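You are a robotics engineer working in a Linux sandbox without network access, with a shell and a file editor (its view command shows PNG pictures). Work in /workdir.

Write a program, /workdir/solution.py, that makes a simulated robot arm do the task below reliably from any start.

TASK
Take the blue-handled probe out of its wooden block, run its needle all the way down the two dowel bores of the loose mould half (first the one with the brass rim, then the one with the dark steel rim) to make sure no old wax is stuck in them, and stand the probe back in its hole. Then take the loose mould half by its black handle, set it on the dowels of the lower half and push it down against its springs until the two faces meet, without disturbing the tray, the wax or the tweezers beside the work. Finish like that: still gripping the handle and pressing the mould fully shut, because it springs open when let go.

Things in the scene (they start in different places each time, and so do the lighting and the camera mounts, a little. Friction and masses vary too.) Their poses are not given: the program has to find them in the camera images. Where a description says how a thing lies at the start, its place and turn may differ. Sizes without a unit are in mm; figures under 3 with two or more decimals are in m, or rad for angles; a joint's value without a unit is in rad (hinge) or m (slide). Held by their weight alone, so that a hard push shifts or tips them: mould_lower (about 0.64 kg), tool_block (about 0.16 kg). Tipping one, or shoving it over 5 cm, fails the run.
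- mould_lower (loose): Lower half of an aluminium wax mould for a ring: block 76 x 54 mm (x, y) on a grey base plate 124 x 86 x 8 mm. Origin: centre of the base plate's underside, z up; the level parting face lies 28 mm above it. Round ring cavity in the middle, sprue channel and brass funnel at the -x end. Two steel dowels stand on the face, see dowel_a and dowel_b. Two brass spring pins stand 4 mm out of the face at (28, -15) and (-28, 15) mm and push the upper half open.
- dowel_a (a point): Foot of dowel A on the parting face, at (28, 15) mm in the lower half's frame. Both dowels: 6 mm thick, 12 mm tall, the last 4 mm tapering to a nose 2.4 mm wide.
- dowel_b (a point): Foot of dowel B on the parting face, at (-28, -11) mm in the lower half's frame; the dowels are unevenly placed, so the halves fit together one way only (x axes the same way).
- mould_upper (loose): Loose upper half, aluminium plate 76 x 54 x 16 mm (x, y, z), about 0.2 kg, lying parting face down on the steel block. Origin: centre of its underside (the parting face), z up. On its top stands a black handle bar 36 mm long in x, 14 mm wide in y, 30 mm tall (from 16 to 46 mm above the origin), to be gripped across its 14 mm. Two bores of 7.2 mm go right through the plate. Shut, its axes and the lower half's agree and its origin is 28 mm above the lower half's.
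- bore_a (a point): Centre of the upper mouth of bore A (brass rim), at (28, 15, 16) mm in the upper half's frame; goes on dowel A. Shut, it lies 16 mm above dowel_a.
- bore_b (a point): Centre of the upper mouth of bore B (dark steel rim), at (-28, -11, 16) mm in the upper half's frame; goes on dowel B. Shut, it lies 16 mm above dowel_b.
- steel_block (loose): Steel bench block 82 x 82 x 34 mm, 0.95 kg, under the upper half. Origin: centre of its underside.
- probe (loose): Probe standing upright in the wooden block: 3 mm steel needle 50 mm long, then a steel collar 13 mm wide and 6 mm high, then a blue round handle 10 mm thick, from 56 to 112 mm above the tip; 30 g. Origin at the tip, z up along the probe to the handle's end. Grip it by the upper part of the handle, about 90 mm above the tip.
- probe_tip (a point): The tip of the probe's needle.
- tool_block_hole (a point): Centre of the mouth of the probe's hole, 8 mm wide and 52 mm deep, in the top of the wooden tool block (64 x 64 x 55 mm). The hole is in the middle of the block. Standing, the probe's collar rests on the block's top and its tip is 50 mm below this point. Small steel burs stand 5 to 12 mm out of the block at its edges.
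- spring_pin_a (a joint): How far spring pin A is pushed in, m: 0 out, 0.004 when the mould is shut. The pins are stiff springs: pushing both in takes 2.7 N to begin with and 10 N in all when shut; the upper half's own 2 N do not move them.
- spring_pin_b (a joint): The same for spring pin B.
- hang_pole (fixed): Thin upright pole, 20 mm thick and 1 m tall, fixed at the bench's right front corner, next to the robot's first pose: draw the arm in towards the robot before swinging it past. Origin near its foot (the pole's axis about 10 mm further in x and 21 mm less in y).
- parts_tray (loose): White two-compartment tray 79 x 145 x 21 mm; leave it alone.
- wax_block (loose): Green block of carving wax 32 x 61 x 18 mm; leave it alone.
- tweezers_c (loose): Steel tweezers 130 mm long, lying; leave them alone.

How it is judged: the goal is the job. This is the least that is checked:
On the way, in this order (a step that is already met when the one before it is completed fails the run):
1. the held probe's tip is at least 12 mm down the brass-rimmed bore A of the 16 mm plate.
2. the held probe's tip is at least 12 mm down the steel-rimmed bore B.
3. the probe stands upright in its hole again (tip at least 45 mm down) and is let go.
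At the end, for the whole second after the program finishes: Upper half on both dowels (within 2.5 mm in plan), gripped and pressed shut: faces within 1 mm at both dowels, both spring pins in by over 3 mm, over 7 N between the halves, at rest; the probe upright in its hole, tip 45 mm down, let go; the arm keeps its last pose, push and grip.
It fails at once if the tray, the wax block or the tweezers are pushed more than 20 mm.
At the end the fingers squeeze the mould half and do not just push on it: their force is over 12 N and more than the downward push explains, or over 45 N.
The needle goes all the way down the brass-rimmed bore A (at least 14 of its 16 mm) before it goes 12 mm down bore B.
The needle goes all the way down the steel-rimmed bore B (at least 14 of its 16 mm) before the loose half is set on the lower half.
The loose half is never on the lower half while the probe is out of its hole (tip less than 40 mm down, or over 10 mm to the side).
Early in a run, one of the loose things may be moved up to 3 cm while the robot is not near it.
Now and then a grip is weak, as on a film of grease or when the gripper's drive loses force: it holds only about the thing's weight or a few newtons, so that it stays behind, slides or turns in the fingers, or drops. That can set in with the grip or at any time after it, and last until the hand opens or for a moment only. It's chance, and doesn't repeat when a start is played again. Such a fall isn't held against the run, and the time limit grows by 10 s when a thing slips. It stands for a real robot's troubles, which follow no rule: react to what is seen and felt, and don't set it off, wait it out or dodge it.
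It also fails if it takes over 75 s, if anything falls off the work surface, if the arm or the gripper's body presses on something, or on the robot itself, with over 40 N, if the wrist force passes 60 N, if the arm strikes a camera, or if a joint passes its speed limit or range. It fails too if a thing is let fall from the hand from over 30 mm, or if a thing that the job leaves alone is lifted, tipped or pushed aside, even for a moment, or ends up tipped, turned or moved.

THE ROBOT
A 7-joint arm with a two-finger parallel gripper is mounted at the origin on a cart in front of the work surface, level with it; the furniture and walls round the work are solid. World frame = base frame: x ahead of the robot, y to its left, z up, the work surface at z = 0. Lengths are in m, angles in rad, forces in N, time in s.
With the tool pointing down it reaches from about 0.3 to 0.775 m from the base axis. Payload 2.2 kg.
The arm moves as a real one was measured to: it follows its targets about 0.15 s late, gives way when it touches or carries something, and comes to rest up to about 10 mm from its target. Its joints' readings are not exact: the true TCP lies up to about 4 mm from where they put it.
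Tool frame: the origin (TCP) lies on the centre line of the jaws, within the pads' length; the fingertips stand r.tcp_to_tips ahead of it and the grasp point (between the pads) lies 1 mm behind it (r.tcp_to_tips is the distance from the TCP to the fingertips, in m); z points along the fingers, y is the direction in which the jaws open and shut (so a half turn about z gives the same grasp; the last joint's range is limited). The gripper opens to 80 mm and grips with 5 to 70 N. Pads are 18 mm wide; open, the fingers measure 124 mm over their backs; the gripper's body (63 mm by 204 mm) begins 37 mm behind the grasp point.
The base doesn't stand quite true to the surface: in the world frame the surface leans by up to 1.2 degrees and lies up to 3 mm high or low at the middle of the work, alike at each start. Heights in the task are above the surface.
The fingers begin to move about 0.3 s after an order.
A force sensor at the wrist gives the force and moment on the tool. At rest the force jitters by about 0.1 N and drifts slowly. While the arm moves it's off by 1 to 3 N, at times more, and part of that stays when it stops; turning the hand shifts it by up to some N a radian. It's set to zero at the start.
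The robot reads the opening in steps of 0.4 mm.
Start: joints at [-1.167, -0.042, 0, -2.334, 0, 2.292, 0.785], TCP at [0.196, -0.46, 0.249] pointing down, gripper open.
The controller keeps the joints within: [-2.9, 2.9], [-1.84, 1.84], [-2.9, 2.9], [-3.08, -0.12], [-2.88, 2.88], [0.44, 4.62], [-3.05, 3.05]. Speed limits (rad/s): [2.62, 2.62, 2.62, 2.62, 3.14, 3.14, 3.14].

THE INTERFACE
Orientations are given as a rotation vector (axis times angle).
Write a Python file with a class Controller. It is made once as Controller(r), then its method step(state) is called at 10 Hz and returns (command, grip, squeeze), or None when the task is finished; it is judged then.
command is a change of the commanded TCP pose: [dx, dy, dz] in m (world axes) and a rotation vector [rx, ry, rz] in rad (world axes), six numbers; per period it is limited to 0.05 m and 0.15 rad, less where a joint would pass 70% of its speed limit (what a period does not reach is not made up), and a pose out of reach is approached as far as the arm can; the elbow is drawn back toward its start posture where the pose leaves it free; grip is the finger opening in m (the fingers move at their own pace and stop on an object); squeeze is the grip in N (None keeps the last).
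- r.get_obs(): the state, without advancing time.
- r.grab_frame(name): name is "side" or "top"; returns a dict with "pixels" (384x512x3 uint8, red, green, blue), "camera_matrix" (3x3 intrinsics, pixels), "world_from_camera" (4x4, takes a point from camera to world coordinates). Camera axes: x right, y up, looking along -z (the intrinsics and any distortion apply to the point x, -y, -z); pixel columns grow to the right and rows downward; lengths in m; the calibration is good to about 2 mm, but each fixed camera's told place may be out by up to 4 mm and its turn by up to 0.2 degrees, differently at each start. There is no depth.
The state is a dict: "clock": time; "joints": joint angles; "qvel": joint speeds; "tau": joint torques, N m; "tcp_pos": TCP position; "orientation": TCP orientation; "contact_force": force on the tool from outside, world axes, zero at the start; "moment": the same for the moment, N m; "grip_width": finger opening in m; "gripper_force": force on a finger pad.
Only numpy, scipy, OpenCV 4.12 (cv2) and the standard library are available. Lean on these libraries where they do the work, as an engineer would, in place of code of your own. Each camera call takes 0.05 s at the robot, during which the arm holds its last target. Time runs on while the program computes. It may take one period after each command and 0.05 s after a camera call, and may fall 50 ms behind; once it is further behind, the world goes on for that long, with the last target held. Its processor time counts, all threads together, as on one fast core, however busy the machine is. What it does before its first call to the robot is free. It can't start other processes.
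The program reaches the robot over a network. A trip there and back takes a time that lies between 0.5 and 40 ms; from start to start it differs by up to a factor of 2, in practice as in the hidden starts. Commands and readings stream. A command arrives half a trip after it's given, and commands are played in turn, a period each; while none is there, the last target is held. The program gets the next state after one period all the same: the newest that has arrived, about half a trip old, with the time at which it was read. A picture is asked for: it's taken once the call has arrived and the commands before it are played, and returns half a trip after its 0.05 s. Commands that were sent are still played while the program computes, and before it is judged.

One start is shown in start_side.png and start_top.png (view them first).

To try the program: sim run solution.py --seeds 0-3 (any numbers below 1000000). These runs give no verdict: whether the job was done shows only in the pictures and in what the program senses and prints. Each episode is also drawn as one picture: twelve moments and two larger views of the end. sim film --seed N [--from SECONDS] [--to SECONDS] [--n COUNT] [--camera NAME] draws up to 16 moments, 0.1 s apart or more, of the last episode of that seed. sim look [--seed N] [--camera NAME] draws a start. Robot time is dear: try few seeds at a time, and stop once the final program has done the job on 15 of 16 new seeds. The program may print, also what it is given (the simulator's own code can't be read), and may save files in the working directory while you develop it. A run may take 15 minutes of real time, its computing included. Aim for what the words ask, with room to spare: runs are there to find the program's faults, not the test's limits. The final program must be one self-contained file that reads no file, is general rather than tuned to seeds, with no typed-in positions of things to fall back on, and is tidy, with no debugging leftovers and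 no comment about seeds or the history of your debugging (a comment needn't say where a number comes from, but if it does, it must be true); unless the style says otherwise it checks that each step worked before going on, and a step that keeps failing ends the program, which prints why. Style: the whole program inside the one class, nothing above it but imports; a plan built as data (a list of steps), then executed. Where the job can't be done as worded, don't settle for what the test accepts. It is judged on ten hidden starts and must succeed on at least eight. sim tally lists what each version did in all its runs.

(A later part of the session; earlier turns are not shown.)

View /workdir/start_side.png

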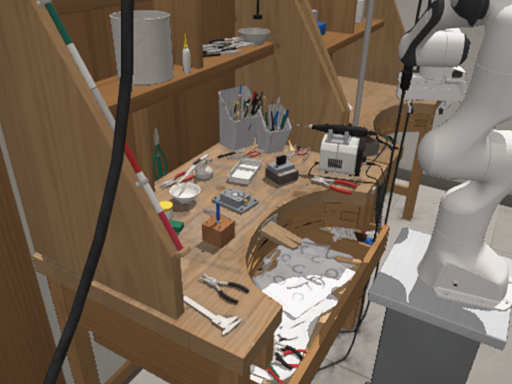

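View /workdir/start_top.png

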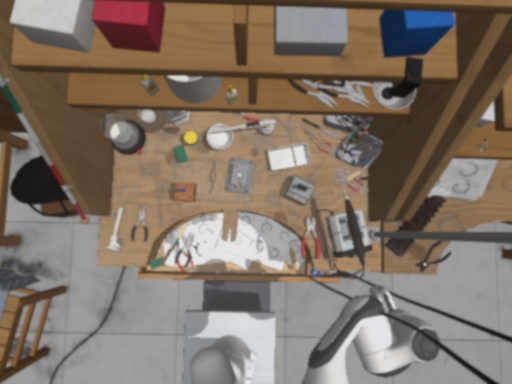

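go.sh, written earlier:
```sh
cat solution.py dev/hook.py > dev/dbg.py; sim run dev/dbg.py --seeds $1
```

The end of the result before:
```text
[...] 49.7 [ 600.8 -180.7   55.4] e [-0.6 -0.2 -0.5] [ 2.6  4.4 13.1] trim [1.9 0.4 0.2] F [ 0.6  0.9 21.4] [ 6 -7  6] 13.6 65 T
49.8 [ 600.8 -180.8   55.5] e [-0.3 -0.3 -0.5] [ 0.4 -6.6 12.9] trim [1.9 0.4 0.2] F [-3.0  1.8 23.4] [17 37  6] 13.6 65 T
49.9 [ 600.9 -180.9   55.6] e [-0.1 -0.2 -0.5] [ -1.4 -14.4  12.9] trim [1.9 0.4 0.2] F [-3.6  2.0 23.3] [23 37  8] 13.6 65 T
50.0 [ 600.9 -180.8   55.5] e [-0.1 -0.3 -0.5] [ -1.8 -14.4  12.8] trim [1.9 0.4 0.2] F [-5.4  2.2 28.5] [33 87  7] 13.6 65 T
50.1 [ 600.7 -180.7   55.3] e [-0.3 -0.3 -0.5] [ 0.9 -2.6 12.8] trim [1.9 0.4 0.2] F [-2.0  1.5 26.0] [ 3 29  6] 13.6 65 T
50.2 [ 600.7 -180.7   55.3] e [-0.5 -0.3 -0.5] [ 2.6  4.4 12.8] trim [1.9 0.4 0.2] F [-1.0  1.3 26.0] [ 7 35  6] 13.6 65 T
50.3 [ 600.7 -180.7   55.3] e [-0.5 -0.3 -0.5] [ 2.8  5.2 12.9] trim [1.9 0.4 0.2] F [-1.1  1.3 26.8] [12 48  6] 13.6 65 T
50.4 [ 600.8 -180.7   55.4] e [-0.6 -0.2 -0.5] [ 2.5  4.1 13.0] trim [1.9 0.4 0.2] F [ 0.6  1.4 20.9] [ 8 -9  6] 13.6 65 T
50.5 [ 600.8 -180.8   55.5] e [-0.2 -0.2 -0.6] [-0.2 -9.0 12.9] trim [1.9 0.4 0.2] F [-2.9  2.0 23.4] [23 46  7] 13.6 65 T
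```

```bash
cd /workdir; which gcc cc; cat > dev/fitarm.py <<'E'
import sys,pickle;sys.path.insert(0,'.')
from kin import *
from scipy.optimize import least_squares
np.set_printoptions(precision=2,suppress=True,linewidth=200)
Kq=np.diag([40,30,50,25,35,25,10.]);Kx=np.diag([750,750,750,15,15,15.])
Dq=np.diag([4,6,5,5,3,2,1.]);Dx=np.diag([37,37,37,2,2,2.])
q0=np.array([-1.167,-.042,0,-2.334,0,2.292,.785])
def ik(cmds):
    q=q0.copy();T=fk(q)[0];p,R=T[:3,3].copy(),T[:3,:3].copy();out=[]
    for c in cmds:
        p=p+c[:3];R=Rot.from_rotvec(c[3:]).as_matrix()@R
        T,J=fk(q);q=q+.07*(np.eye(7)-np.linalg.pinv(J)@J)[:,2]*-q[2]
        for k in range(3):T,J=fk(q);q=q+np.linalg.pinv(J)@err(p,R,T)
        out.append(q)
    return np.array(out)
def data():
    out=[]
    log,fr=pickle.load(open('data/exp1.pkl','rb'));S=[l[1] for l in log]
    p=np.array([S[0]['tcp_pos']]+[l[2] for l in log]);R=Rot.from_rotvec([S[0]['orientation']]+[l[3] for l in log])
    out.append((S,np.c_[np.diff(p,axis=0),(R[1:]*R[:-1].inv()).as_rotvec()],[0]*len(S)))
    for n in sys.argv[1:]:
        log,ev=pickle.load(open(f'data/run{n}.pkl','rb'));S=[l['st'] for l in log]
        if 'cmd' in log[0]:C=[l['cmd'] for l in log]
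        else:
            from solution import Controller
            class Rb:
                def get_obs(s):return S[0]
            c=Controller(Rb());C=[];post={}
            for i,l in enumerate(log):
                st=l['st']
                for e in ev:
                    if i+1<len(log) and st['clock']<e['state']['clock']<log[i+1]['st']['clock']:st=e['state']
                c.sense(st);c.aim,c.x,c.held,c.push,c.touching=l['aim'],l['x'],l['held'],l['push'],l['touch'];C.append(c.servo())
        out.append((S,np.array(C),[{None:0,'probe':.3,'upper':2}[l['held']]+(100 if l['touch'] and l['push'] else 0) for l in log]))
    return out
W=[];H=8
for S,C,wt in data():
    Qt=ik(C);t=np.array([s['clock'] for s in S]);Q=np.array([s['joints'] for s in S]);V=np.array([s['qvel'] for s in S]);F=np.array([s['contact_force'][2] for s in S])
    for i in range(40,len(S)-H-1,4):
        if np.diff(t[i-3:i+H+1]).max()>.12 or F[i-2:i+H+1].max()>2 or max(wt[i:i+H+1])>50 or abs(V[i:i+H]).max()>.35:continue
        J=fk(Q[i])[1];W.append((Qt[i-3:i+H],Q[i:i+H+1],V[i],J,wt[i]))
QT,Q,V0,J,WT=(np.array(a) for a in zip(*W));print(len(W))
Jt=J.transpose(0,2,1)
def sim(x):
    fp,fn=x[:7],x[7:14];delay,ms,mr,ds,ks=x[14:19]
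    K=ks*Jt@Kx@J+Kq;D=(Jt@Dx@J*ds+Dq*x[19]);M=Jt[:,:,:3]@J[:,:3]*ms+np.diag([.4,.6,.4,.3,.1,.1,.06])*mr;dt=.0125;A=M/dt+D
    q=Q[:,0].copy();v=V0.copy();out=[]
    for k in range(H*8):
        u=2+((k+1)*dt-delay)/.1;i=min(int(u),H+1);qt=QT[:,i]+(QT[:,i+1]-QT[:,i])*(u-i)
        b=(M@v[...,None]/dt+K@(qt-q)[...,None])[...,0]-J[:,2]*WT[:,None]
        for it in range(8):
            for j in range(7):
                r=b[:,j]-(A[:,j]*v).sum(1)+A[:,j,j]*v[:,j];v[:,j]=(np.maximum(r-fp[j],0)+np.minimum(r+fn[j],0))/A[:,j,j]
        q=q+v*dt
        if k%8==7:out.append(q)
    e=(J[:,None]@(np.stack(out,1)-Q[:,1:])[...,None])[...,0]*[1,1,1,.2,.2,.1]*1e3
    return e
x0=np.array([.7,1.3,.7,1.3,.75,1.35,.33,.7,1.1,.7,1.1,1.05,1.25,.33,.045,4,1,1,1,1])
print(sim(x0).std((0,1)))
r=least_squares(lambda x:sim(x).ravel(),x0,diff_step=.02,x_scale=x0,loss='soft_l1',f_scale=.5,max_nfev=20,bounds=(0,20))
print(r.x[:7],r.x[7:14],r.x[14:],sim(r.x).std((0,1)))
E
time python3 dev/fitarm.py 0
```

```text
95
[1.53 3.26 2.76 0.32 0.73 0.82]
[0.9  0.31 1.12 1.26 0.81 1.1  0.31] [1.13 1.45 0.41 0.   1.04 0.89 0.33] [0.1  2.24 1.21 0.46 0.48 1.06] [0.69 0.73 0.59 0.32 0.34 0.28]
which: no gcc in (/usr/local/sbin:/usr/local/bin:/usr/sbin:/usr/bin:/sbin:/bin)
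which: no cc in (/usr/local/sbin:/usr/local/bin:/usr/sbin:/usr/bin:/sbin:/bin)

real	0m13.534s
user	0m17.943s
sys	0m0.108s
```

```bash
cd /workdir; python3 - <<'E'
s=open('dev/fitarm.py').read()
s=s.replace("fp,fn=x[:7],x[7:14];delay,ms,mr,ds,ks=x[14:19]","fp,fn=x[:7],x[7:14];delay,ms,mr,ds,ks=x[14:19];bias=(np.linalg.pinv(J)@((x[20:26]-5)*[1,1,1,2,2,2]*1e-3))")
s=s.replace("(u-i)\n","(u-i)+bias\n").replace(".045,4,1,1,1,1])",".045,4,1,1,1,1,5,5,5,5,5,5])").replace("max_nfev=20","max_nfev=40")
s=s.replace("fp,fn=x[:7],x[7:14];","fp=fn=x[:7];").replace("+Dq*x[19])","+Dq*x[7:14])").replace(".7,1.1,.7,1.1,1.05,1.25,.33,.045","1,1,1,1,1,1,1,.045")
s+="\nfor m in(WT==0,WT>0):print(m.sum(),sim(r.x)[m].std((0,1)),sim(r.x)[m].mean((0,1)))"
open('dev/fitarm.py','w').write(s)
E
python3 dev/fitarm.py 0;python3 dev/fitarm.py
```

```text
95
[1.51 3.24 2.65 0.4  0.78 0.83]
[0.8  0.9  0.49 0.61 0.77 0.94 0.28] [1.57 1.11 3.33 1.02 3.01 1.31 1.89] [0.1  2.24 1.23 0.38 0.47 0.32 3.55 4.64 3.04 4.79 6.04 3.58] [0.7  0.72 0.58 0.3  0.34 0.24]
53 [0.62 0.62 0.42 0.27 0.24 0.23] [ 0.14 -0.03  0.08  0.05 -0.06 -0.  ]
42 [0.73 0.82 0.71 0.32 0.42 0.24] [-0.27  0.16 -0.2  -0.04  0.04  0.  ]
39
[1.27 1.39 2.24 0.21 0.48 0.14]
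[0.58 0.82 0.28 0.59 0.75 0.88 0.35] [1.62 0.94 2.34 1.35 3.01 1.67 1.42] [0.07 0.78 1.76 0.55 0.37 3.88 3.18 4.87 3.05 5.38 6.49 6.05] [0.29 0.25 0.18 0.16 0.12 0.07]
39 [0.29 0.25 0.18 0.16 0.12 0.07] [-0.   -0.01  0.03  0.05  0.02 -0.01]
0 [nan nan nan nan nan nan] [nan nan nan nan nan nan]
numpy/_core/_methods.py:222: RuntimeWarning: Degrees of freedom <= 0 for slice
  ret = _var(a, axis=axis, dtype=dtype, out=out, ddof=ddof,
numpy/_core/_methods.py:180: RuntimeWarning: invalid value encountered in divide
  arrmean = um.true_divide(arrmean, div, out=arrmean,
numpy/_core/_methods.py:211: RuntimeWarning: invalid value encountered in divide
  ret = um.true_divide(
/workdir/dev/fitarm.py:63: RuntimeWarning: Mean of empty slice.
  for m in(WT==0,WT>0):print(m.sum(),sim(r.x)[m].std((0,1)),sim(r.x)[m].mean((0,1)))
numpy/_core/_methods.py:136: RuntimeWarning: invalid value encountered in divide
  ret = um.true_divide(
```

```bash
cd /workdir; sed -i 's/K=ks\*Jt@Kx@J+Kq;/K=Jt@np.diag([400,400,400,15*ks,15*ks,15*ks])@J+Kq;/; s/D=(Jt@Dx@J\*ds+/D=(Jt@np.diag([37*ds]*3+[2*x[19]]*3)@J+/' dev/fitarm.py; python3 dev/fitarm.py 0 2>/dev/null
cat > dev/ctl2.py <<'E'
from kin import *
from multiprocessing import Pool
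np.set_printoptions(precision=1,suppress=True,linewidth=200,floatmode='fixed')
Kq=np.diag([40,30,50,25,35,25,10.]);Kx=np.diag([400,400,400,15,15,15.])
class Arm:
    def __init__(s,q,f,delay,ds):
        s.q=np.array(q,float);s.v=np.zeros(7);s.qt=s.q.copy();s.f=f;s.hist=[s.q.copy()]*4;s.delay=delay;s.F=np.zeros(6);s.ds=ds
    def step(s,p,R):
        T,J=fk(s.qt);q=s.qt+.07*(np.eye(7)-np.linalg.pinv(J)@J)[:,2]*-s.qt[2]
        for k in range(2):
            T,J=fk(q);q=q+np.linalg.pinv(J)@err(p,R,T)
        s.qt=q;s.hist=s.hist[1:]+[q];H=np.array(s.hist)
        T,J=fk(s.q);K=J.T@Kx@J+Kq;D=(J.T@np.diag([15,15,15,1,1,1])@J+np.diag([6,7,14,5.5,8,2.8,1.8]))*s.ds
        M=J[:3].T@J[:3]*2.4+np.diag([.4,.6,.4,.3,.1,.1,.06])*1.3;dt=.02;A=M/dt+D
        for i in range(5):
            u=2+((i+1)*dt-s.delay)/.1;k=min(int(u),2);qt=H[k]+(H[k+1]-H[k])*(u-k)
            b=M@s.v/dt+K@(qt-s.q)+J.T@s.F;v=s.v.copy()
            for it in range(7):
                for j in range(7):
                    r=b[j]-A[j]@v+A[j,j]*v[j];v[j]=(max(r-s.f[j],0)+min(r+s.f[j],0))/A[j,j]
            s.v=v;s.q=s.q+v*dt
FR=np.array([.75,.95,.55,.68,.8,.98,.3])
def run(seed,ff=1.,eps=.0025,ki=.15,lag=2,tv=0.,verbose=False,lead=0.,kv=0.,kr=.1,kp=0.):
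    rng=np.random.default_rng(seed);k=rng.uniform(.85,1.15,7)*rng.uniform(.85,1.15)
    a=Arm([-.1+rng.uniform(-.2,.3),.2,rng.uniform(-.15,.15),-2.2,0,2.4,-.8],FR*k,rng.uniform(.09,.12),rng.uniform(.85,1.1))
    T,_=fk(a.q);R=Rot.from_euler('xz',[np.pi,np.pi/2]).as_matrix();p=T[:3,3].copy();bias=rng.normal(0,.0007,3)
    ref=[];tags=[]
    def go(d,n,tag,lin=False):
        p0=ref[-1] if ref else p
        for i in range(1,n+1):
            u=i/n;ref.append(p0+np.array(d)*(u if lin else u*u*(3-2*u)));tags.append(tag)
    go([0,0,0],10,'mv');go([.03,.1,0],12,'mv');go([0,0,0],5,'hold');go([0,0,0],2,'still');go([0,0,-.033],7,'mv');go([0,0,0],4,'hold');go([0,0,-.009],5,'app',1);go([0,0,-.016],9,'in',1)
    for d in([.003,0],[-.003,.003]):
        go([0,0,.008],3,'up');go([*d,0],3,'side');go([0,0,0],3,'hold');go([0,0,-.005],3,'app',1);go([0,0,-.004],3,'in',1)
    go([0,0,.02],5,'out',1);go([0,0,.03],4,'mv',1);go([.05,.03,0],8,'mv');go([0,0,0],5,'hold');go([0,0,0],2,'still');go([0,0,-.033],7,'mv');go([0,0,0],4,'hold');go([0,0,-.009],5,'app',1);go([0,0,-.016],9,'in',1);go([0,0,0],4,'hold');go([0,0,0],10,'still')
    I=np.zeros(6);E=[];Vs=[]
    for i,x in enumerate(ref):
        q=a.q;T,J=fk(q);Jp=np.linalg.pinv(J)
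        e=err(x,R,T);ed=err(ref[max(i-lag,0)],R,T);v=np.r_[(x-ref[max(i-1,0)])*10,0,0,0]
        dq=Jp@(e+kv*v-tv*J@a.v)-.2*q[2]*(np.eye(7)-Jp@J)[:,2]
        w=Jp.T@(ff*FR*np.clip(dq/eps,-1,1))
        off=np.linalg.solve(Kx+Jp.T@Kq@Jp,w)
        sp=np.linalg.norm(x-ref[max(i-4,0)])
        ed[:3]+=np.cross(ed[3:],[0,0,-.09])
        if sp<.012:I[:3]+=ki*np.clip(ed[:3],-.002,.002)*[1,1,.3];I[3:]+=kr*np.clip(ed[3:],-.005,.005)*[.3,.3,1]
        c=off+I+lead*v;c[:3]+=x+bias+kp*np.clip(ed[:3],-.003,.003)*[1,1,0]*(sp<.012)
        a.step(c[:3],Rot.from_rotvec(c[3:]).as_matrix()@R)
        T,_=fk(a.q);tip=T[:3,3]+.09*T[:3,2]-(x+[0,0,-.09]);E.append(tip);Vs.append(np.linalg.norm(J[:3]@a.v))
        if verbose:print(tags[i],tip*1e3,I[:3]*1e3,err(x,R,T)[3:]*1e3)
    E=np.array(E)*1e3;tags=np.array(tags);n=np.linalg.norm(E[:,:2],axis=1)
    return n[tags=='in'].mean(),n[tags=='in'].max(),n[tags=='out'].max(),np.array(Vs)[tags=='still'].mean()*1e3,n[tags=='still'].mean()
def ev(kw):return kw,np.mean([run(s,**kw) for s in range(8)],0)
if __name__=='__main__':
  L=[dict(ff=1.2),dict(ff=0)]+[dict(ff=f,eps=e,tv=t,kv=k,ki=ki) for f in(.85,1.) for e in(.0025,.006) for t,k in((0,0),(.1,.1),(.2,.2),(.2,.5)) for ki in(.08,.15)]
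  for kw,r in Pool(4).map(ev,L):print(kw,r*10)
E
OMP_NUM_THREADS=1 python3 dev/ctl2.py
```

```text
95
[1.4  1.27 1.63 0.49 0.64 0.73]
[0.84 0.98 0.53 0.65 0.77 0.91 0.26] [1.27 1.13 3.07 1.08 2.41 1.33 1.44] [0.1  2.54 1.2  0.48 0.25 0.22 3.56 4.59 3.07 4.84 6.1  3.66] [0.64 0.7  0.51 0.31 0.42 0.25]
53 [0.56 0.61 0.41 0.28 0.29 0.23] [ 0.12 -0.02  0.08  0.05 -0.07  0.  ]
42 [0.68 0.8  0.6  0.35 0.53 0.28] [-0.24  0.14 -0.13 -0.04  0.05  0.01]
{'ff': 1.2} [ 6.9 15.5 11.5 92.8 11.0]
{'ff': 0} [27.2 49.1 23.5 10.3  6.3]
{'ff': 0.85, 'eps': 0.0025, 'tv': 0, 'kv': 0, 'ki': 0.08} [ 7.1 15.1 17.4 14.9  4.0]
{'ff': 0.85, 'eps': 0.0025, 'tv': 0, 'kv': 0, 'ki': 0.15} [ 6.3 15.0 19.4 19.0  4.5]
{'ff': 0.85, 'eps': 0.0025, 'tv': 0.1, 'kv': 0.1, 'ki': 0.08} [ 5.5 11.4 15.6  5.6  3.4]
{'ff': 0.85, 'eps': 0.0025, 'tv': 0.1, 'kv': 0.1, 'ki': 0.15} [ 5.1 11.2 15.9  6.2  3.3]
{'ff': 0.85, 'eps': 0.0025, 'tv': 0.2, 'kv': 0.2, 'ki': 0.08} [ 5.3 12.1 15.5 12.8  3.2]
{'ff': 0.85, 'eps': 0.0025, 'tv': 0.2, 'kv': 0.2, 'ki': 0.15} [ 5.4 13.3 16.4 13.1  3.1]
{'ff': 0.85, 'eps': 0.0025, 'tv': 0.2, 'kv': 0.5, 'ki': 0.08} [ 5.7 11.9 17.7 13.1  3.5]
{'ff': 0.85, 'eps': 0.0025, 'tv': 0.2, 'kv': 0.5, 'ki': 0.15} [ 5.3 13.8 19.5 14.0  3.9]
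{'ff': 0.85, 'eps': 0.006, 'tv': 0, 'kv': 0, 'ki': 0.08} [ 7.3 15.7 18.8 11.8  5.4]
{'ff': 0.85, 'eps': 0.006, 'tv': 0, 'kv': 0, 'ki': 0.15} [ 6.1 14.1 17.6 13.7  4.5]
{'ff': 0.85, 'eps': 0.006, 'tv': 0.1, 'kv': 0.1, 'ki': 0.08} [ 7.1 14.9 18.0  3.5  5.7]
{'ff': 0.85, 'eps': 0.006, 'tv': 0.1, 'kv': 0.1, 'ki': 0.15} [ 6.2 14.5 16.3  4.7  5.3]
{'ff': 0.85, 'eps': 0.006, 'tv': 0.2, 'kv': 0.2, 'ki': 0.08} [ 5.8 14.4 16.8 10.4  3.8]
{'ff': 0.85, 'eps': 0.006, 'tv': 0.2, 'kv': 0.2, 'ki': 0.15} [ 5.8 14.6 14.9 10.6  3.4]
{'ff': 0.85, 'eps': 0.006, 'tv': 0.2, 'kv': 0.5, 'ki': 0.08} [ 6.8 13.3 17.0 10.5  5.0]
{'ff': 0.85, 'eps': 0.006, 'tv': 0.2, 'kv': 0.5, 'ki': 0.15} [ 6.0 13.8 14.7 11.0  4.7]
{'ff': 1.0, 'eps': 0.0025, 'tv': 0, 'kv': 0, 'ki': 0.08} [ 5.6 10.9 10.7 32.7  5.0]
{'ff': 1.0, 'eps': 0.0025, 'tv': 0, 'kv': 0, 'ki': 0.15} [ 5.6 11.0 12.8 36.2  4.9]
{'ff': 1.0, 'eps': 0.0025, 'tv': 0.1, 'kv': 0.1, 'ki': 0.08} [ 5.0 10.2  9.8  6.6  3.1]
{'ff': 1.0, 'eps': 0.0025, 'tv': 0.1, 'kv': 0.1, 'ki': 0.15} [ 4.1 10.0 10.0  7.7  2.8]
{'ff': 1.0, 'eps': 0.0025, 'tv': 0.2, 'kv': 0.2, 'ki': 0.08} [ 5.1 10.0 10.1 14.4  3.0]
{'ff': 1.0, 'eps': 0.0025, 'tv': 0.2, 'kv': 0.2, 'ki': 0.15} [ 4.9 10.8 10.7 12.9  2.8]
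{'ff': 1.0, 'eps': 0.0025, 'tv': 0.2, 'kv': 0.5, 'ki': 0.08} [ 4.5  9.3 11.6 14.8  3.3]
{'ff': 1.0, 'eps': 0.0025, 'tv': 0.2, 'kv': 0.5, 'ki': 0.15} [ 3.9 10.1 11.4 14.1  3.3]
{'ff': 1.0, 'eps': 0.006, 'tv': 0, 'kv': 0, 'ki': 0.08} [ 6.6 17.3 14.3 20.4  5.0]
{'ff': 1.0, 'eps': 0.006, 'tv': 0, 'kv': 0, 'ki': 0.15} [ 5.6 14.7 12.6 23.2  4.3]
{'ff': 1.0, 'eps': 0.006, 'tv': 0.1, 'kv': 0.1, 'ki': 0.08} [ 6.2 12.6 13.4  4.1  4.8]
{'ff': 1.0, 'eps': 0.006, 'tv': 0.1, 'kv': 0.1, 'ki': 0.15} [ 5.3 11.5 11.4  4.7  4.3]
{'ff': 1.0, 'eps': 0.006, 'tv': 0.2, 'kv': 0.2, 'ki': 0.08} [ 6.8 14.3  9.9  9.6  3.9]
{'ff': 1.0, 'eps': 0.006, 'tv': 0.2, 'kv': 0.2, 'ki': 0.15} [ 6.5 14.4  8.8 10.3  3.5]
{'ff': 1.0, 'eps': 0.006, 'tv': 0.2, 'kv': 0.5, 'ki': 0.08} [5.5 9.4 9.8 8.4 4.5]
{'ff': 1.0, 'eps': 0.006, 'tv': 0.2, 'kv': 0.5, 'ki': 0.15} [ 5.3 10.5  9.9  9.1  3.9]
```

```bash
cd /workdir; python3 - <<'E'
s=open('dev/ctl2.py').read()
s=s.replace("ff=1.,eps=.0025,ki=.15,lag=2,tv=0.,","ff=1.,eps=.003,ki=.15,lag=2,tv=0.1,kd=0.,").replace("kv=0.,","kv=.15,")
s=s.replace("        off=np.linalg","        w+=kd*(Jp.T@np.diag([6,7,14,5.5,8,2.8,1.8])@Jp+np.diag([15,15,15,1,1,1]))@v\n        off=np.linalg")
s=s[:s.index("  L=[")]+"""  L=[dict(),dict(kd=.5),dict(kd=.5,lag=1),dict(kd=1,lag=1),dict(kd=.7,lag=1,kv=.1),dict(kd=.7,lag=1,ff=1.1),dict(kd=.7,lag=1,kp=.4),dict(kd=.7,lag=1,ki=.25)]
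  for kw,r in Pool(4).map(ev,L):print(kw,r*10)
  run(1,kd=.7,lag=1,verbose=True)
"""
open('dev/ctl2.py','w').write(s)
E
OMP_NUM_THREADS=1 python3 dev/ctl2.py | head -70
```

```text
{} [4.1 9.2 9.3 6.4 3.2]
{'kd': 0.5} [4.6 9.9 9.5 7.8 3.9]
{'kd': 0.5, 'lag': 1} [ 4.7  9.5 10.3  9.8  4.4]
{'kd': 1, 'lag': 1} [ 4.7 10.0 10.0 12.3  4.4]
{'kd': 0.7, 'lag': 1, 'kv': 0.1} [ 4.9 11.4 10.3 10.1  5.0]
{'kd': 0.7, 'lag': 1, 'ff': 1.1} [ 5.5 11.2  9.8 26.8  5.7]
{'kd': 0.7, 'lag': 1, 'kp': 0.4} [ 5.1 12.6 10.8 26.0  5.4]
{'kd': 0.7, 'lag': 1, 'ki': 0.25} [ 4.3 10.0 10.4 13.7  5.5]
mv [-0.2 -2.5  0.0] [0.0 0.3 0.0] [ 28.2  -0.6 149.5]
mv [-0.1 -1.5 -0.0] [0.0 0.6 0.0] [ 26.9  -1.0 112.7]
mv [ 0.3  0.7 -0.1] [0.0 0.8 0.0] [17.7 -0.8 32.7]
mv [ 0.2  0.3 -0.3] [-0.0  0.7  0.0] [9.2 0.2 2.6]
mv [-0.0 -0.8 -0.3] [-0.1  0.7  0.0] [4.5 0.9 2.3]
mv [-0.3 -0.7 -0.5] [-0.1  0.8  0.0] [3.2 0.1 3.2]
mv [-0.7  0.4 -0.6] [-0.0  0.9  0.1] [ 2.3 -1.5  1.2]
mv [-0.6  1.0 -0.7] [0.1 0.8 0.1] [ 1.7 -1.6 -4.0]
mv [-0.7  0.8 -0.7] [0.2 0.7 0.1] [ 1.0 -1.6 -4.3]
mv [-0.7  0.5 -0.8] [0.3 0.5 0.1] [ 0.5 -1.5 -3.5]
mv [-1.3 -1.5 -0.8] [0.4 0.5 0.2] [ 0.1 -1.5 -3.2]
mv [-2.8 -6.2 -0.7] [0.6 0.7 0.2] [-0.3 -1.3 -4.3]
mv [ -4.0 -11.4  -0.2] [0.6 0.7 0.2] [-0.9  0.2 -5.9]
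mv [ -4.6 -14.3   0.5] [0.6 0.7 0.2] [-1.7  1.7 -5.9]
mv [ -5.2 -14.6   0.9] [0.6 0.7 0.2] [-3.0  1.3 -7.0]
mv [ -5.5 -13.9   1.0] [0.6 0.7 0.2] [-4.1  0.9 -8.0]
mv [ -5.5 -12.9   1.0] [0.6 0.7 0.2] [-4.6  0.8 -8.3]
mv [ -5.1 -11.6   0.9] [0.6 0.7 0.2] [-4.8  0.9 -8.0]
mv [-4.4 -9.8  0.9] [0.6 0.7 0.2] [-4.8  0.9 -7.7]
mv [-3.5 -7.0  0.7] [0.6 0.7 0.2] [-4.7  0.7 -7.3]
mv [-2.2 -3.4  0.6] [0.6 0.7 0.2] [-4.4  0.3 -6.8]
mv [-0.7  0.9  0.3] [0.6 0.7 0.2] [-3.9 -0.1 -6.1]
hold [ 0.8  3.4 -0.0] [0.6 0.7 0.2] [-3.0  0.3 -4.3]
hold [ 0.9  2.8 -0.1] [0.5 0.4 0.2] [-1.4  0.3 -4.4]
hold [ 0.7  0.9 -0.3] [0.3 0.1 0.2] [-1.2 -0.1 -1.4]
hold [ 0.4 -0.5 -0.5] [ 0.2 -0.0  0.2] [-1.2 -0.7  1.0]
hold [ 0.3 -0.5 -0.6] [0.2 0.0 0.3] [-1.2 -0.9  1.1]
still [ 0.3 -0.5 -0.6] [0.1 0.1 0.3] [-1.2 -0.9  1.0]
still [ 0.3 -0.4 -0.6] [0.1 0.2 0.3] [-1.2 -0.9  0.9]
mv [ 0.3 -0.4  1.2] [0.0 0.2 0.3] [-1.2 -0.9  0.9]
mv [ 0.2 -0.4  5.8] [-0.0  0.3  0.3] [-1.2 -1.0  0.9]
mv [ 0.0 -0.4 10.1] [-0.0  0.3  0.3] [-1.2  0.4  0.9]
mv [-0.5 -0.4 11.3] [-0.0  0.3  0.3] [-1.1  1.1  0.9]
mv [-1.2 -0.4  9.4] [-0.0  0.3  0.3] [-1.0  0.4  0.9]
mv [-1.5 -0.4  5.6] [-0.0  0.3  0.3] [-0.8 -0.2  0.7]
mv [-1.1 -0.3  0.9] [-0.0  0.3  0.3] [-0.7 -0.2  0.6]
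hold [-0.7 -0.3 -2.8] [-0.0  0.3  0.3] [-0.7  0.2  0.5]
hold [-0.3 -0.3 -2.9] [0.1 0.3 0.4] [-0.7  0.6  0.5]
hold [ 0.0 -0.2 -1.5] [0.1 0.4 0.5] [-0.7  0.7  0.4]
hold [-0.1 -0.2 -0.1] [0.1 0.4 0.5] [-0.8  0.3  0.3]
app [-0.0 -0.1  2.0] [0.1 0.4 0.5] [-0.8  0.5  0.3]
app [-0.0 -0.1  3.7] [0.1 0.4 0.5] [-0.8  0.4  0.3]
app [ 0.2 -0.1  4.1] [0.1 0.5 0.4] [-0.8  0.9  0.3]
app [ 0.3 -0.2  3.3] [0.1 0.5 0.3] [-0.7  0.7  0.3]
app [ 0.3 -0.2  2.4] [0.1 0.5 0.2] [-0.6  0.1  0.3]
in [ 0.3 -0.2  1.8] [0.0 0.5 0.1] [-0.6 -0.1  0.3]
in [ 0.4 -0.2  1.7] [-0.0  0.6  0.0] [-0.6  0.0  0.3]
in [ 0.3 -0.1  1.8] [-0.1  0.6 -0.1] [-0.6  0.2  0.2]
in [ 0.1 -0.1  1.9] [-0.1  0.6 -0.2] [-0.6  0.3  0.1]
in [ 0.2 -0.1  2.0] [-0.2  0.6 -0.2] [-0.5  0.3  0.1]
in [ 0.3 -0.1  1.9] [-0.2  0.6 -0.3] [-0.5  0.3  0.1]
in [ 0.3 -0.1  1.8] [-0.2  0.6 -0.4] [-0.5  0.2  0.1]
in [ 0.3 -0.0  1.6] [-0.3  0.7 -0.5] [-0.5  0.0  0.0]
in [ 0.3 -0.0  1.5] [-0.3  0.7 -0.6] [-0.4 -0.0 -0.0]
up [ 0.3 -0.0 -2.4] [-0.4  0.7 -0.6] [-0.4 -0.1 -0.1]
up [ 0.1  0.0 -6.9] [-0.4  0.7 -0.5] [-0.4 -0.7 -0.1]
up [-0.1  0.0 -6.9] [-0.4  0.7 -0.5] [-0.5 -1.4 -0.1]
side [-1.0  0.1 -2.5] [-0.4  0.7 -0.4] [-0.5 -1.2 -0.2]
side [-2.1  0.1  0.9] [-0.3  0.6 -0.3] [-0.6  0.1 -0.2]
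side [-2.5  0.1  1.5] [ 0.0  0.6 -0.3] [-0.6  1.0 -0.2]
hold [-1.8  0.1  0.9] [ 0.3  0.6 -0.4] [-0.6  0.9 -0.2]
hold [-0.9  0.1  0.1] [ 0.6  0.6 -0.4] [-0.6  0.5 -0.2]
Exception ignored on flushing sys.stdout:
BrokenPipeError: [Errno 32] Broken pipe
```

```bash
cd /workdir; cat > dev/ed.py <<'E'
def edit(pairs,path='/workdir/solution.py'):
    s=open(path).read()
    for a,b in pairs:
        if isinstance(a,tuple):
            i=s.index(a[0]);j=s.index(a[1],i);s=s[:i]+b+s[j:]
        else:
            assert s.count(a)==1,(s.count(a),a);s=s.replace(a,b)
    open(path,'w').write(s)
E
python3 - <<'E'
from dev.ed import edit
edit([
("np.diag([750.0, 750, 750, 15, 15, 15])","np.diag([400.0, 400, 400, 15, 15, 15])"),
("[0.7, 1.2, 0.7, 1.2, 0.9, 1.3, 0.33]","[0.75, 0.95, 0.55, 0.68, 0.8, 0.98, 0.3]"),
("self.trim = np.zeros(3)","self.trim = np.zeros(6)"),
(("    def servo(self)","        goal = self.shifted(self.aim, give"),'''    def servo(self):
        """The command that brings the hand to its aim, making up for friction and load."""
        self.past_aims = self.past_aims[1:] + [self.aim]
        inverse = np.linalg.pinv(self.jacobian)
        error = self.difference(self.aim, self.hand())
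        ahead = (error + 1.5 * self.difference(self.aim, self.past_aims[-2])
                 - 0.1 * self.jacobian @ self.state["qvel"])
        elbow_drift = -0.2 * self.state["joints"][2] * (np.eye(7) - inverse @ self.jacobian)[:, 2]
        wrench = inverse.T @ (self.FRICTION * np.clip((inverse @ ahead + elbow_drift) / 0.003, -1, 1))
        wrench[2] += self.WEIGHT[self.held] - self.push
        give = np.linalg.solve(self.TOOL_STIFFNESS + inverse.T @ self.JOINT_STIFFNESS @ inverse, wrench)

        travel = self.difference(self.aim, self.past_aims[0])
        if np.linalg.norm(travel * [1, 1, 1, 0.2, 0.2, 0.2]) < 0.012 and not self.touching:
            limit = np.array([0.002] * 3 + [0.008] * 3)
            lasting = np.clip(np.r_[self.working_error(self.past_aims[2]), error[3:]], -limit, limit)
            self.trim = np.clip(self.trim + [0.15, 0.15, 0.05, 0.03, 0.03, 0.1] * lasting, -3 * limit, 3 * limit)
        give += self.trim

'''),
('''        points, last = [self.coordinates(self.aim)]''','''        self.touching = False
        points, last = [self.coordinates(self.aim)]'''),
('''        self.touching = False
        yield from self.move(self.raised(self.aim, rise)''','''        yield from self.move(self.raised(self.aim, rise)'''),
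('''            self.touching = False
            yield from self.move(self.raised(self.aim, max(''','''            yield from self.move(self.raised(self.aim, max('''),
("yield from self.move(self.raised(self.aim, self.PLATE + 0.042), speed=0.1)","yield from self.move(self.raised(self.aim, self.PLATE + 0.042), speed=0.08)"),
('self.snap("side", "top")\n        self.see_cap()\n        self.refresh','self.snap("top", "side")\n        self.see_cap()\n        self.refresh'),
('self.snap("side", "top")\n        self.see_cap()\n        self.see_held','self.snap("top", "side")\n        self.see_cap()\n        self.see_held'),
(("    def see_held(self)","    # ------------------------------------------------------------------ image"),'''    def see_held(self):
        """Measures with the side camera where the held thing is. Returns whether it has slipped."""
        name, start = self.held, self.held_pose()
        sight = start[:3, 3] - self.frames["side"]["world_from_camera"][:3, 3]
        ahead = sight * [1, 1, 0] / np.linalg.norm(sight[:2])
        axes = np.array([np.cross(ahead, [0, 0, 1]), [0, 0, 1]])
        if name == "probe":
            pivot, turn, step = self.pose(z=0.056), ahead, 0.02
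            marks, sigmas = [[0, 0, 0.005], [0, 0, 0.056]], [0.4, 5.0, 0.2, 0.35]
            elsewhere = self.blue_in_hand()
        else:
            pivot, turn, step = np.eye(4), np.array([0, 0, 1.0]), 0.03
            marks, sigmas = self.MARKS["upper"], [0.3] * 4
            elsewhere = self.shifted(start, np.r_[self.match("side", [(name, start)], 6, axes) @ axes, 0, 0, 0])
        tries = []
        for guess, handicap in ((start, 0.0), (elsewhere, 0.05)):
            moved = lambda p: (self.shifted(guess @ pivot, np.r_[p[:2] @ axes, p[2] * turn])
                               @ np.linalg.inv(pivot))
            p, score = self.fit("side", lambda p: [(name, moved(p))], np.zeros(3),
                                np.array([0.0008, 0.001, step]), 12, backdrop=self.backdrop)
            tries.append((score - handicap, moved(p)))
        score, pose = max(tries, key=lambda t: t[0])
        self.renew_backdrop([(name, pose)])

        pixels = self.project("side", self.apply(pose, marks))
        residual = lambda x: (self.project("side", self.apply(self.held_pose(x), marks), x) - pixels).ravel()
        self.loosen("held", [0.0001, 0, 0.0002, 0, 0.001, 0])
        if score < 0.35 or self.fuse(residual, sigmas, gate=4.5) or score < 0.42:
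            return False
        self.say(f"the {name} has slipped in the fingers")
        self.loosen("held", [0.002, 0, 0.01, 0, 0.15 if name == "probe" else 0.02, 0])
        self.fuse(residual, sigmas)
        return True

    def blue_in_hand(self):
        """Of the poses the probe can slip to, the one whose handle best covers blue pixels."""
        across, slide, pitch = (a.reshape(-1, 1) for a in np.meshgrid(
            np.linspace(-0.008, 0.008, 5), np.arange(-0.03, 0.022, 0.002), np.arange(-1.2, 1.21, 0.06)))
        along = np.array([0.044, 0.048, 0.052, 0.059, 0.063, 0.067, 0.072, 0.078]) - self.GRIP_HEIGHT["probe"]
        points = np.dstack([across + (slide + along) * np.sin(pitch), 0 * (slide + along),
                            (slide + along) * np.cos(pitch)])
        uv = np.float32(self.project("side", self.apply(self.hand(), points)))
        blue = cv2.remap(np.clip(self.blueness("side"), 0, 0.6), uv, None, cv2.INTER_LINEAR)
        i = np.argmax(blue @ [-1, -1, -1, 2, 2, 1, 1, 1] - 0.3 * np.abs(pitch[:, 0]))
        return (self.hand() @ self.pose(x=across[i, 0], pitch=pitch[i, 0])
                @ self.pose(z=slide[i, 0] - self.GRIP_HEIGHT["probe"]))

    def renew_backdrop(self, parts):
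        """Keeps a side picture of the scene as it is behind the arm and what it holds."""
        mask = self.arm_mask("side")
        for name, T in parts:
            self.fill(mask, self.project("side", self.apply(T, self.models[name][0])))
        clear = cv2.dilate(mask, np.ones((7, 7), np.uint8)) == 0
        self.backdrop = np.where(clear[..., None], self.frames["side"]["pixels"], self.backdrop)

'''),
('''                self.find(name, self.x[self.at[name][3]])
        self.backdrop = self.frames["side"]["pixels"]''','''                self.find(name, self.x[self.at[name][3]])
        self.renew_backdrop([])'''),
("steps, iterations)[:2]","steps, iterations)"),
("p, score, _ = self.fit(\"top\"","p, score = self.fit(\"top\""),
("return p, 0.0, colours","return p, 0.0"),
(".mean(axis=0)), colours",".mean(axis=0))"),
('''Returns p, a
        score (1 is a perfect fit) and the faces' colours.''','''Returns p and
        a score (1 is a perfect fit).'''),
("if score > 0.35:\n            self.fuse(lambda x: self.project(\"top\"","if score > 0.28:\n            self.fuse(lambda x: self.project(\"top\""),
("yield from self.insert(seat, self.PLATE, 0.0)","yield from self.insert(seat, self.PLATE, 3.0)"),
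("yield from self.insert(seat, self.NEEDLE, 0.0)","yield from self.insert(seat, self.NEEDLE, 3.0)"),
("yield from self.insert(self.shut, self.DOWEL, self.PIN)","yield from self.insert(self.shut, self.DOWEL, 7.0, self.PIN / 2)"),
(("    def insert(self","    def untried"),'''    def insert(self, seat, mouth, force, stop=0.0):
        """Lowers the held thing until it bears on its seat with `force`, `stop` above the seat.

        Being stopped at the height `mouth` is a miss; the nearest untried spot is then tried.
        """
        missed = []
        for _ in range(9):
            above = self.raised(self.hand_for(seat()), mouth + (0.005 if missed else 0.008))
            above[:2, 3] += self.untried(missed, above)
            yield from self.move(above, speed=0.08)
            yield from self.settle()
            self.rest = np.mean(self.forces[-3:], axis=0)
            felt = yield from self.feel(self.hand_for(seat())[2, 3], mouth, force)
            self.snap("side")
            self.see_held()
            height = self.held_pose()[2, 3] - seat()[2, 3]
            if felt and height < stop + 0.45 * min(mouth - stop, 0.016):
                self.fuse_seat(lambda x: self.raised(seat(x), stop), (0.0013, 0.0013, 0.0004 + stop / 2))
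                return
            self.say(f"missed, stopped {height * 1e3:.1f} mm above the seat")
            if felt and abs(height - mouth) < 0.006:
                self.fuse_seat(lambda x: self.raised(seat(x), mouth), (0.05, 0.05, 0.0005))
            missed.append(self.reading[:2, 3].copy())
            yield from self.move(self.raised(self.aim, max(mouth - height, 0) + 0.006), speed=0.08)
        raise self.Failed("could not find the way in")

'''),
(("    def feel(self","    # ------------------------------------------------------------------ motion"),'''    def feel(self, seated, mouth, force):
        """Moves down, a little past the hand height `seated` at most, until `force` pushes back."""
        lingered = 0
        while lingered < 4:
            height = self.aim[2, 3] - seated
            fall = min(0.004 if 0.01 < height < mouth - 0.008 else 0.0018, height + 0.006 + force / 700)
            lingered += fall < 1e-6
            self.aim = self.raised(self.aim, -fall)
            yield from self.wait(1)
            self.touching = self.load() > 1.5
            if self.load() > force:
                self.push = force
                yield from self.bear(2)
                return True
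        return False

    def bear(self, periods):
        """Pushes down with self.push, at whatever height the hand is stopped."""
        for _ in range(periods):
            self.aim = self.raised(self.aim, self.hand()[2, 3] - self.aim[2, 3] - 0.0005)
            yield from self.wait(1)

    def load(self):
        return self.forces[-1][2] - self.rest[2]

'''),
("        self.touching = False\n        points","        self.touching, self.push = False, 0.0\n        points"),
('''            self.aim = self.raised(self.aim, self.hand()[2, 3] - self.aim[2, 3] - 0.0005)
            yield from self.wait(1)

    # ------------------------------------------------------------------ skills''','''            yield from self.bear(1)

    # ------------------------------------------------------------------ skills'''),
("self.forces = []","self.forces, self.rest = [], np.zeros(6)"),
])
edit([("rest=getattr(s,'rest',None)","rest=s.rest,cmd=o[0] if o else np.zeros(6)"),("if it>4 and o[1]<.45:","if it>4 and o[1]<.45 and s._last[1]!='cap':")],'dev/hook.py')
E
bash dev/go.sh 0-2
```

```text
seed 0: ran (49.45 s, 1.85 s of it while the program computed)
  peaks (forces smoothed over 0.04 s; joint_speed as a share of its limit): {'wrist_N': 44.4, 'joint_speed': 0.39}
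  printed:
    log 1
           0.2 #0 refresh ('top', 'lower', 0.77) [-0.04 -0.   -0.02  0.01] -> [-0. -0.  0.  0.]
           0.2 #0 refresh ('side', 'lower', 0.61) [-1.11 -2.7  -1.29 -3.03] -> [ 0.03  0.02 -0.05 -0.06]
           0.2 #0 refresh ('top', 'head', 0.71) [ 0.09 -0.01  0.18 -0.05] -> [-0.  0.  0. -0.]
           0.2 #0 refresh ('side', 'head', 0.56) [0.29 0.74 0.25 1.01] -> [ 0.04 -0.04  0.07  0.14]
           0.2 #0 refresh ('top', 'upper', 0.78) [ 0.   -0.03  0.01  0.09] -> [-0. -0.  0.  0.]
           0.2 #0 refresh ('side', 'upper', 0.72) [ 0.29 -0.35  0.14 -0.41] -> [ 0.07 -0.02  0.01 -0.11]
      0.2 s  find the parts: done
      4.1 s  swing to the bench: done
           4.6 #1 see_cap ('top', 'cap', 0.52) [0.48 0.2 ] -> [0.07 0.05]
      4.6 s  the lower has moved
           4.6 #1 refresh ('top', 'lower', 0.76) [-4.7   0.75 -4.76  0.76] -> [-0.01  0.   -0.01  0.  ]
           4.6 #1 refresh ('side', 'lower', 0.68) [-0.16 -0.12 -0.19 -0.12] -> [-0.05 -0.06 -0.06 -0.07]
           9.0 #1 fuse_seat  [-0.37 -0.36 -0.95  1.74  2.43] -> [-0.08 -0.   -0.    0.87  0.09]
     10.2 s  take the probe: done
           13.5 #2 see_cap ('top', 'cap', 0.62) [ 0.86 -0.11] -> [ 0.34 -0.08]
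            low fit side upper 0.41 [ 0.61 -0.01  4.76 -0.01  0.   -0.12]
           13.5 #2 see_held ('side', 'probe', 0.67) [-0.07 -0.34 -0.01 -0.35] -> [-0.03 -0.17  0.   -0.17]
           17.4 #3 see_held ('side', 'probe', 0.46) [ 0.63 -0.01 -0.01  0.01] -> [ 0.52 -0.01 -0.05 -0.01]
           17.4 #3 fuse_seat  [ 0.41  0.25 -1.94 -3.26 -4.91] -> [ 0.01  0.64 -0.3  -4.35 -2.2 ]
     18.5 s  clear bore A: done
           20.1 #4 see_cap ('top', 'cap', 0.62) [ 0.11 -0.21] -> [ 0.08 -0.15]
            low fit side upper 0.44 [ 0.61 -0.01  4.74 -0.01  0.   -0.07]
           20.1 #4 see_held ('side', 'probe', 0.54) [-0.04 -0.19  0.06 -0.2 ] -> [-0.04 -0.15  0.04 -0.16]
            low fit side probe 0.36 [-0.    0.    0.08]
           23.8 #5 see_held ('side', 'probe', 0.36) [-0.31  0.1  -0.19  0.1 ] -> [-0.24  0.08 -0.13  0.08]
           23.8 #5 fuse_seat  [-0.28 -0.15 -0.56 -0.61 -0.45] -> [-0.25 -0.05 -0.27 -0.2  -0.33]
     24.9 s  clear bore B: done
           28.0 #6 see_held ('side', 'probe', 0.72) [-0.09 -0.   -0.22  0.01] -> [ 0.04  0.01 -0.08  0.01]
           32.2 #7 see_held ('side', 'probe', 0.56) [ 0.32  0.07 -0.15  0.13] -> [ 0.32  0.05 -0.12  0.09]
           32.2 #7 fuse_seat  [ 0.3   0.06 -0.11 -1.6  -0.5 ] -> [ 0.21  0.06 -0.04 -1.49 -0.4 ]
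     33.5 s  stand the probe back: done
           35.0 #8 see_cap ('top', 'cap', 0.53) [-0.23 -0.35] -> [-0.17 -0.24]
           35.0 #8 refresh ('top', 'upper', 0.8) [0.05 0.02 0.05 0.15] -> [ 0.01 -0.01  0.01  0.05]
           35.0 #8 refresh ('side', 'upper', 0.76) [0.09 0.16 0.1  0.18] -> [0.04 0.09 0.04 0.11]
           39.4 #8 fuse_grasp_of_half  [-0.04 -0.43  4.25] -> [-0.   -0.    0.02]
     39.9 s  take the loose half: done
           42.5 #9 see_cap ('top', 'cap', 0.58) [-0.07 -0.19] -> [-0.05 -0.16]
            low fit side upper 0.21 [-0.    0.   -0.03]
            low fit side upper 0.21 [-0.    0.   -0.03]
            low fit side upper 0.21 [-0.    0.   -0.05]
            low fit side upper 0.21 [-0.    0.   -0.05]
           45.5 #10 fuse_seat  [-0.23 -0.1  -1.86  2.45 -0.91] -> [-0.1  -0.03 -1.66  1.84 -1.12]
     45.5 s  set it on the dowels: done
     48.1 s  press the mould shut: done
    surface [-2.42  9.35  0.16] joints [ 1.19 -0.04  0.87 -0.61  0.01  0.23  0.  ] held [  -0.07   -0.      0.66   -0.01    4.46 3141.59]
seed 1: ran (51.3 s, 1.81 s of it while the program computed)
  peaks (forces smoothed over 0.04 s; joint_speed as a share of its limit): {'wrist_N': 40.1, 'joint_speed': 0.37}
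  printed:
    log 1
           0.2 #0 refresh ('top', 'lower', 0.8) [-0.02 -0.    0.    0.  ] -> [-0. -0.  0.  0.]
           0.2 #0 refresh ('side', 'lower', 0.69) [-0.69  0.91 -0.59  0.97] -> [-0.03  0.01  0.02  0.02]
           0.2 #0 refresh ('top', 'head', 0.77) [-0.01 -0.06 -0.01  0.02] -> [ 0. -0. -0.  0.]
           0.2 #0 refresh ('side', 'head', 0.49) [0.7  1.22 0.35 1.01] -> [ 0.14 -0.    0.02  0.08]
           0.2 #0 refresh ('top', 'upper', 0.78) [-0.    0.01 -0.01  0.01] -> [ 0.  0. -0.  0.]
           0.2 #0 refresh ('side', 'upper', 0.61) [-0.27  0.45  0.08  0.3 ] -> [-0.12  0.1   0.1   0.01]
      0.2 s  find the parts: done
      4.1 s  swing to the bench: done
           4.6 #1 see_cap ('top', 'cap', 0.64) [ 1.17 -1.05] -> [ 0.11 -0.12]
      4.6 s  the lower has moved
           4.6 #1 refresh ('top', 'lower', 0.8) [-2.78  6.58 -2.85  6.66] -> [-0.01  0.01 -0.01  0.02]
           4.6 #1 refresh ('side', 'lower', 0.69) [-0.19 -0.13 -0.05 -0.23] -> [-0.07 -0.05 -0.01 -0.13]
           9.0 #1 fuse_seat  [-0.26 -0.33 -0.98  1.44  2.24] -> [-0.05 -0.   -0.    0.79  0.09]
     10.2 s  take the probe: done
           14.2 #2 see_cap ('top', 'cap', 0.58) [ 1.59 -1.06] -> [ 0.59 -0.46]
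           14.2 #2 see_held ('side', 'probe', 0.67) [-0.1  -0.07 -0.02 -0.07] -> [-0.06 -0.03  0.01 -0.03]
           18.0 #3 see_held ('side', 'probe', 0.53) [-0.18 -0.34  0.15 -0.36] -> [-0.19 -0.22  0.1  -0.22]
           18.0 #3 fuse_seat  [ 0.12 -0.55 -1.44  1.2   1.86] -> [-0.14  0.11 -0.18  0.18  2.64]
     19.2 s  clear bore A: done
           20.4 #4 see_cap ('top', 'cap', 0.63) [ 0.56 -0.12] -> [ 0.35 -0.1 ]
           20.4 #4 see_held ('side', 'probe', 0.63) [ 0.07 -0.16  0.12 -0.16] -> [ 0.04 -0.12  0.08 -0.12]
           24.0 #5 see_held ('side', 'probe', 0.53) [-0.25 -0.25 -0.06 -0.26] -> [-0.21 -0.21 -0.04 -0.21]
           24.0 #5 fuse_seat  [ 0.06  0.17 -0.71 -0.9   1.37] -> [-0.02  0.2  -0.24  1.75  2.14]
     25.1 s  clear bore B: done
           29.1 #6 see_held ('side', 'probe', 0.67) [-0.2   0.09 -0.34  0.11] -> [ 0.03  0.06 -0.09  0.07]
            low fit side probe 0.43 [0.   0.   0.05]
            low fit side probe 0.32 [ 0.    0.   -0.09]
           33.2 #7 see_held ('side', 'probe', 0.32) [ 0.75 -0.07 -0.23  0.03] -> [ 0.71 -0.05 -0.2   0.01]
           33.2 #7 fuse_seat  [ 0.09  0.45 -0.04 -0.73 -4.48] -> [ 0.08  0.32 -0.02 -0.68 -4.05]
     34.6 s  stand the probe back: done
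           36.1 #8 see_cap ('top', 'cap', 0.63) [-0.25 -0.23] -> [-0.17 -0.17]
           36.1 #8 refresh ('top', 'upper', 0.77) [0.13 0.13 0.09 0.12] -> [0.03 0.03 0.01 0.02]
           41.1 #8 fuse_grasp_of_half  [ 0.62 -0.01 -1.11] -> [ 0.  0. -0.]
     41.6 s  take the loose half: done
           44.4 #9 see_cap ('top', 'cap', 0.6) [ 0.11 -0.03] -> [ 0.09 -0.03]
           44.4 #9 see_held ('side', 'upper', 0.52) [0.11 0.54 0.7  0.26] -> [-0.1   0.34  0.44  0.08]
           47.4 #10 see_held ('side', 'upper', 0.5) [0.03 0.22 0.27 0.1 ] -> [-0.02  0.16  0.21  0.05]
           47.4 #10 fuse_seat  [ 0.24 -0.33 -1.62 -1.46 -0.48] -> [ 0.11 -0.14 -1.44 -1.53 -0.96]
     47.4 s  set it on the dowels: done
     50.0 s  press the mould shut: done
    surface [-0.74 10.06  0.66] joints [ 0.78  0.09  0.53 -1.67  0.03  0.57  0.33] held [ 0.34  0.02  0.42  0.09  0.53 -1.32]
seed 2: ran (48.88 s, 1.92 s of it while the program computed)
  peaks (forces smoothed over 0.04 s; joint_speed as a share of its limit): {'wrist_N': 43.15, 'joint_speed': 0.4}
  printed:
    log 1
           0.2 #0 refresh ('top', 'lower', 0.63) [0.02 0.01 0.01 0.01] -> [ 0.  0. -0.  0.]
           0.2 #0 refresh ('side', 'lower', 0.54) [ 1.21 -2.33  1.21 -2.61] -> [ 0.03  0.03 -0.   -0.1 ]
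           0.2 #0 refresh ('top', 'head', 0.71) [-0.02 -0.01 -0.03 -0.01] -> [ 0. -0. -0. -0.]
           0.2 #0 refresh ('side', 'head', 0.59) [-0.2   1.09 -0.27  1.37] -> [ 0.   -0.06 -0.    0.1 ]
           0.2 #0 refresh ('top', 'upper', 0.84) [-0.  0. -0. -0.] -> [-0.  0.  0. -0.]
           0.2 #0 refresh ('side', 'upper', 0.67) [ 0.14  0.28 -0.18  0.17] -> [ 0.08  0.12 -0.08  0.06]
      0.2 s  find the parts: done
      4.1 s  swing to the bench: done
           4.7 #1 see_cap ('top', 'cap', 0.31) [0.8  1.12] -> [0.15 0.21]
      4.7 s  the lower has moved
           4.7 #1 refresh ('top', 'lower', 0.64) [4.94 0.81 4.87 0.79] -> [0.01 0.   0.01 0.  ]
           9.0 #1 fuse_seat  [-0.4  -0.36 -1.1   1.78  2.33] -> [-0.09 -0.   -0.    0.8   0.08]
     10.2 s  take the probe: done
           13.1 #2 see_cap ('top', 'cap', 0.56) [0.66 0.12] -> [0.28 0.04]
           13.1 #2 see_held ('side', 'probe', 0.59) [-0.43 -0.   -0.19 -0.02] -> [-0.2  -0.    0.02 -0.01]
            low fit side probe 0.3 [-0.    0.   -0.04]
            low fit side probe 0.23 [-0.    0.    0.01]
           16.9 #3 fuse_seat  [ 0.19 -0.2  -0.05 -1.48 -0.15] -> [ 0.1  -0.09 -0.   -1.52 -0.21]
     18.0 s  clear bore A: done
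           19.9 #4 see_cap ('top', 'cap', 0.39) [0.28 0.38] -> [0.18 0.27]
           19.9 #4 see_held ('side', 'probe', 0.46) [0.06 0.07 0.05 0.08] -> [0.04 0.06 0.02 0.06]
           23.5 #5 see_held ('side', 'probe', 0.49) [ 0.   -0.01 -0.   -0.01] -> [ 0. -0. -0. -0.]
           23.5 #5 fuse_seat  [ 0.21  0.04 -0.2  -0.37 -1.94] -> [ 0.13  0.05 -0.1  -0.31 -1.68]
     24.6 s  clear bore B: done
           27.2 #6 see_held ('side', 'probe', 0.5) [ 0.03  0.23 -0.28  0.27] -> [ 0.13  0.19 -0.15  0.2 ]
           31.7 #7 see_held ('side', 'probe', 0.48) [1.   0.01 0.17 0.08] -> [ 0.8  -0.02  0.02  0.04]
           31.7 #7 fuse_seat  [ 0.72  0.23  0.06 -2.15 -2.64] -> [ 0.53  0.18  0.03 -1.68 -2.36]
     33.1 s  stand the probe back: done
           34.6 #8 see_cap ('top', 'cap', 0.32) [-0.37 -0.53] -> [-0.27 -0.38]
           34.6 #8 refresh ('top', 'upper', 0.83) [0.06 0.2  0.09 0.03] -> [ 0.01  0.06  0.02 -0.01]
           34.6 #8 refresh ('side', 'upper', 0.68) [ 0.26  0.16 -0.21 -0.01] -> [ 0.16  0.1  -0.14 -0.01]
           38.9 #8 fuse_grasp_of_half  [-0.76 -0.08 -0.14] -> [-0. -0. -0.]
     39.4 s  take the loose half: done
           42.0 #9 see_cap ('top', 'cap', 0.6) [0.44 0.04] -> [0.32 0.02]
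            low fit side upper 0.39 [-0.   -0.   -0.05]
            low fit side upper 0.07 [-0.    0.   -0.06]
           42.0 #9 see_held ('side', 'upper', 0.07) [ 0.07 -0.21  0.82 -0.52] -> [-0.27 -0.09  0.44 -0.37]
            low fit side upper 0.27 [-0.   -0.   -0.05]
            low fit side upper 0.27 [-0.   -0.   -0.05]
           45.0 #10 fuse_seat  [ 0.41 -0.82 -1.77 -0.33 -1.03] -> [ 0.22 -0.51 -1.49  1.78 -0.77]
     45.0 s  set it on the dowels: done
     47.5 s  press the mould shut: done
    surface [-1.18 11.67 -3.72] joints [ 1.18 -0.66  1.02 -0.12  0.49  0.24  0.26] held [  -1.69   -0.05    0.17   -0.21    0.05 3140.52]
seed 0 drawn, picture: /workdir/pics/film_20_0.png
seed 1 drawn, picture: /workdir/pics/film_20_1.png
seed 2 drawn, picture: /workdir/pics/film_20_2.png
3 run
```

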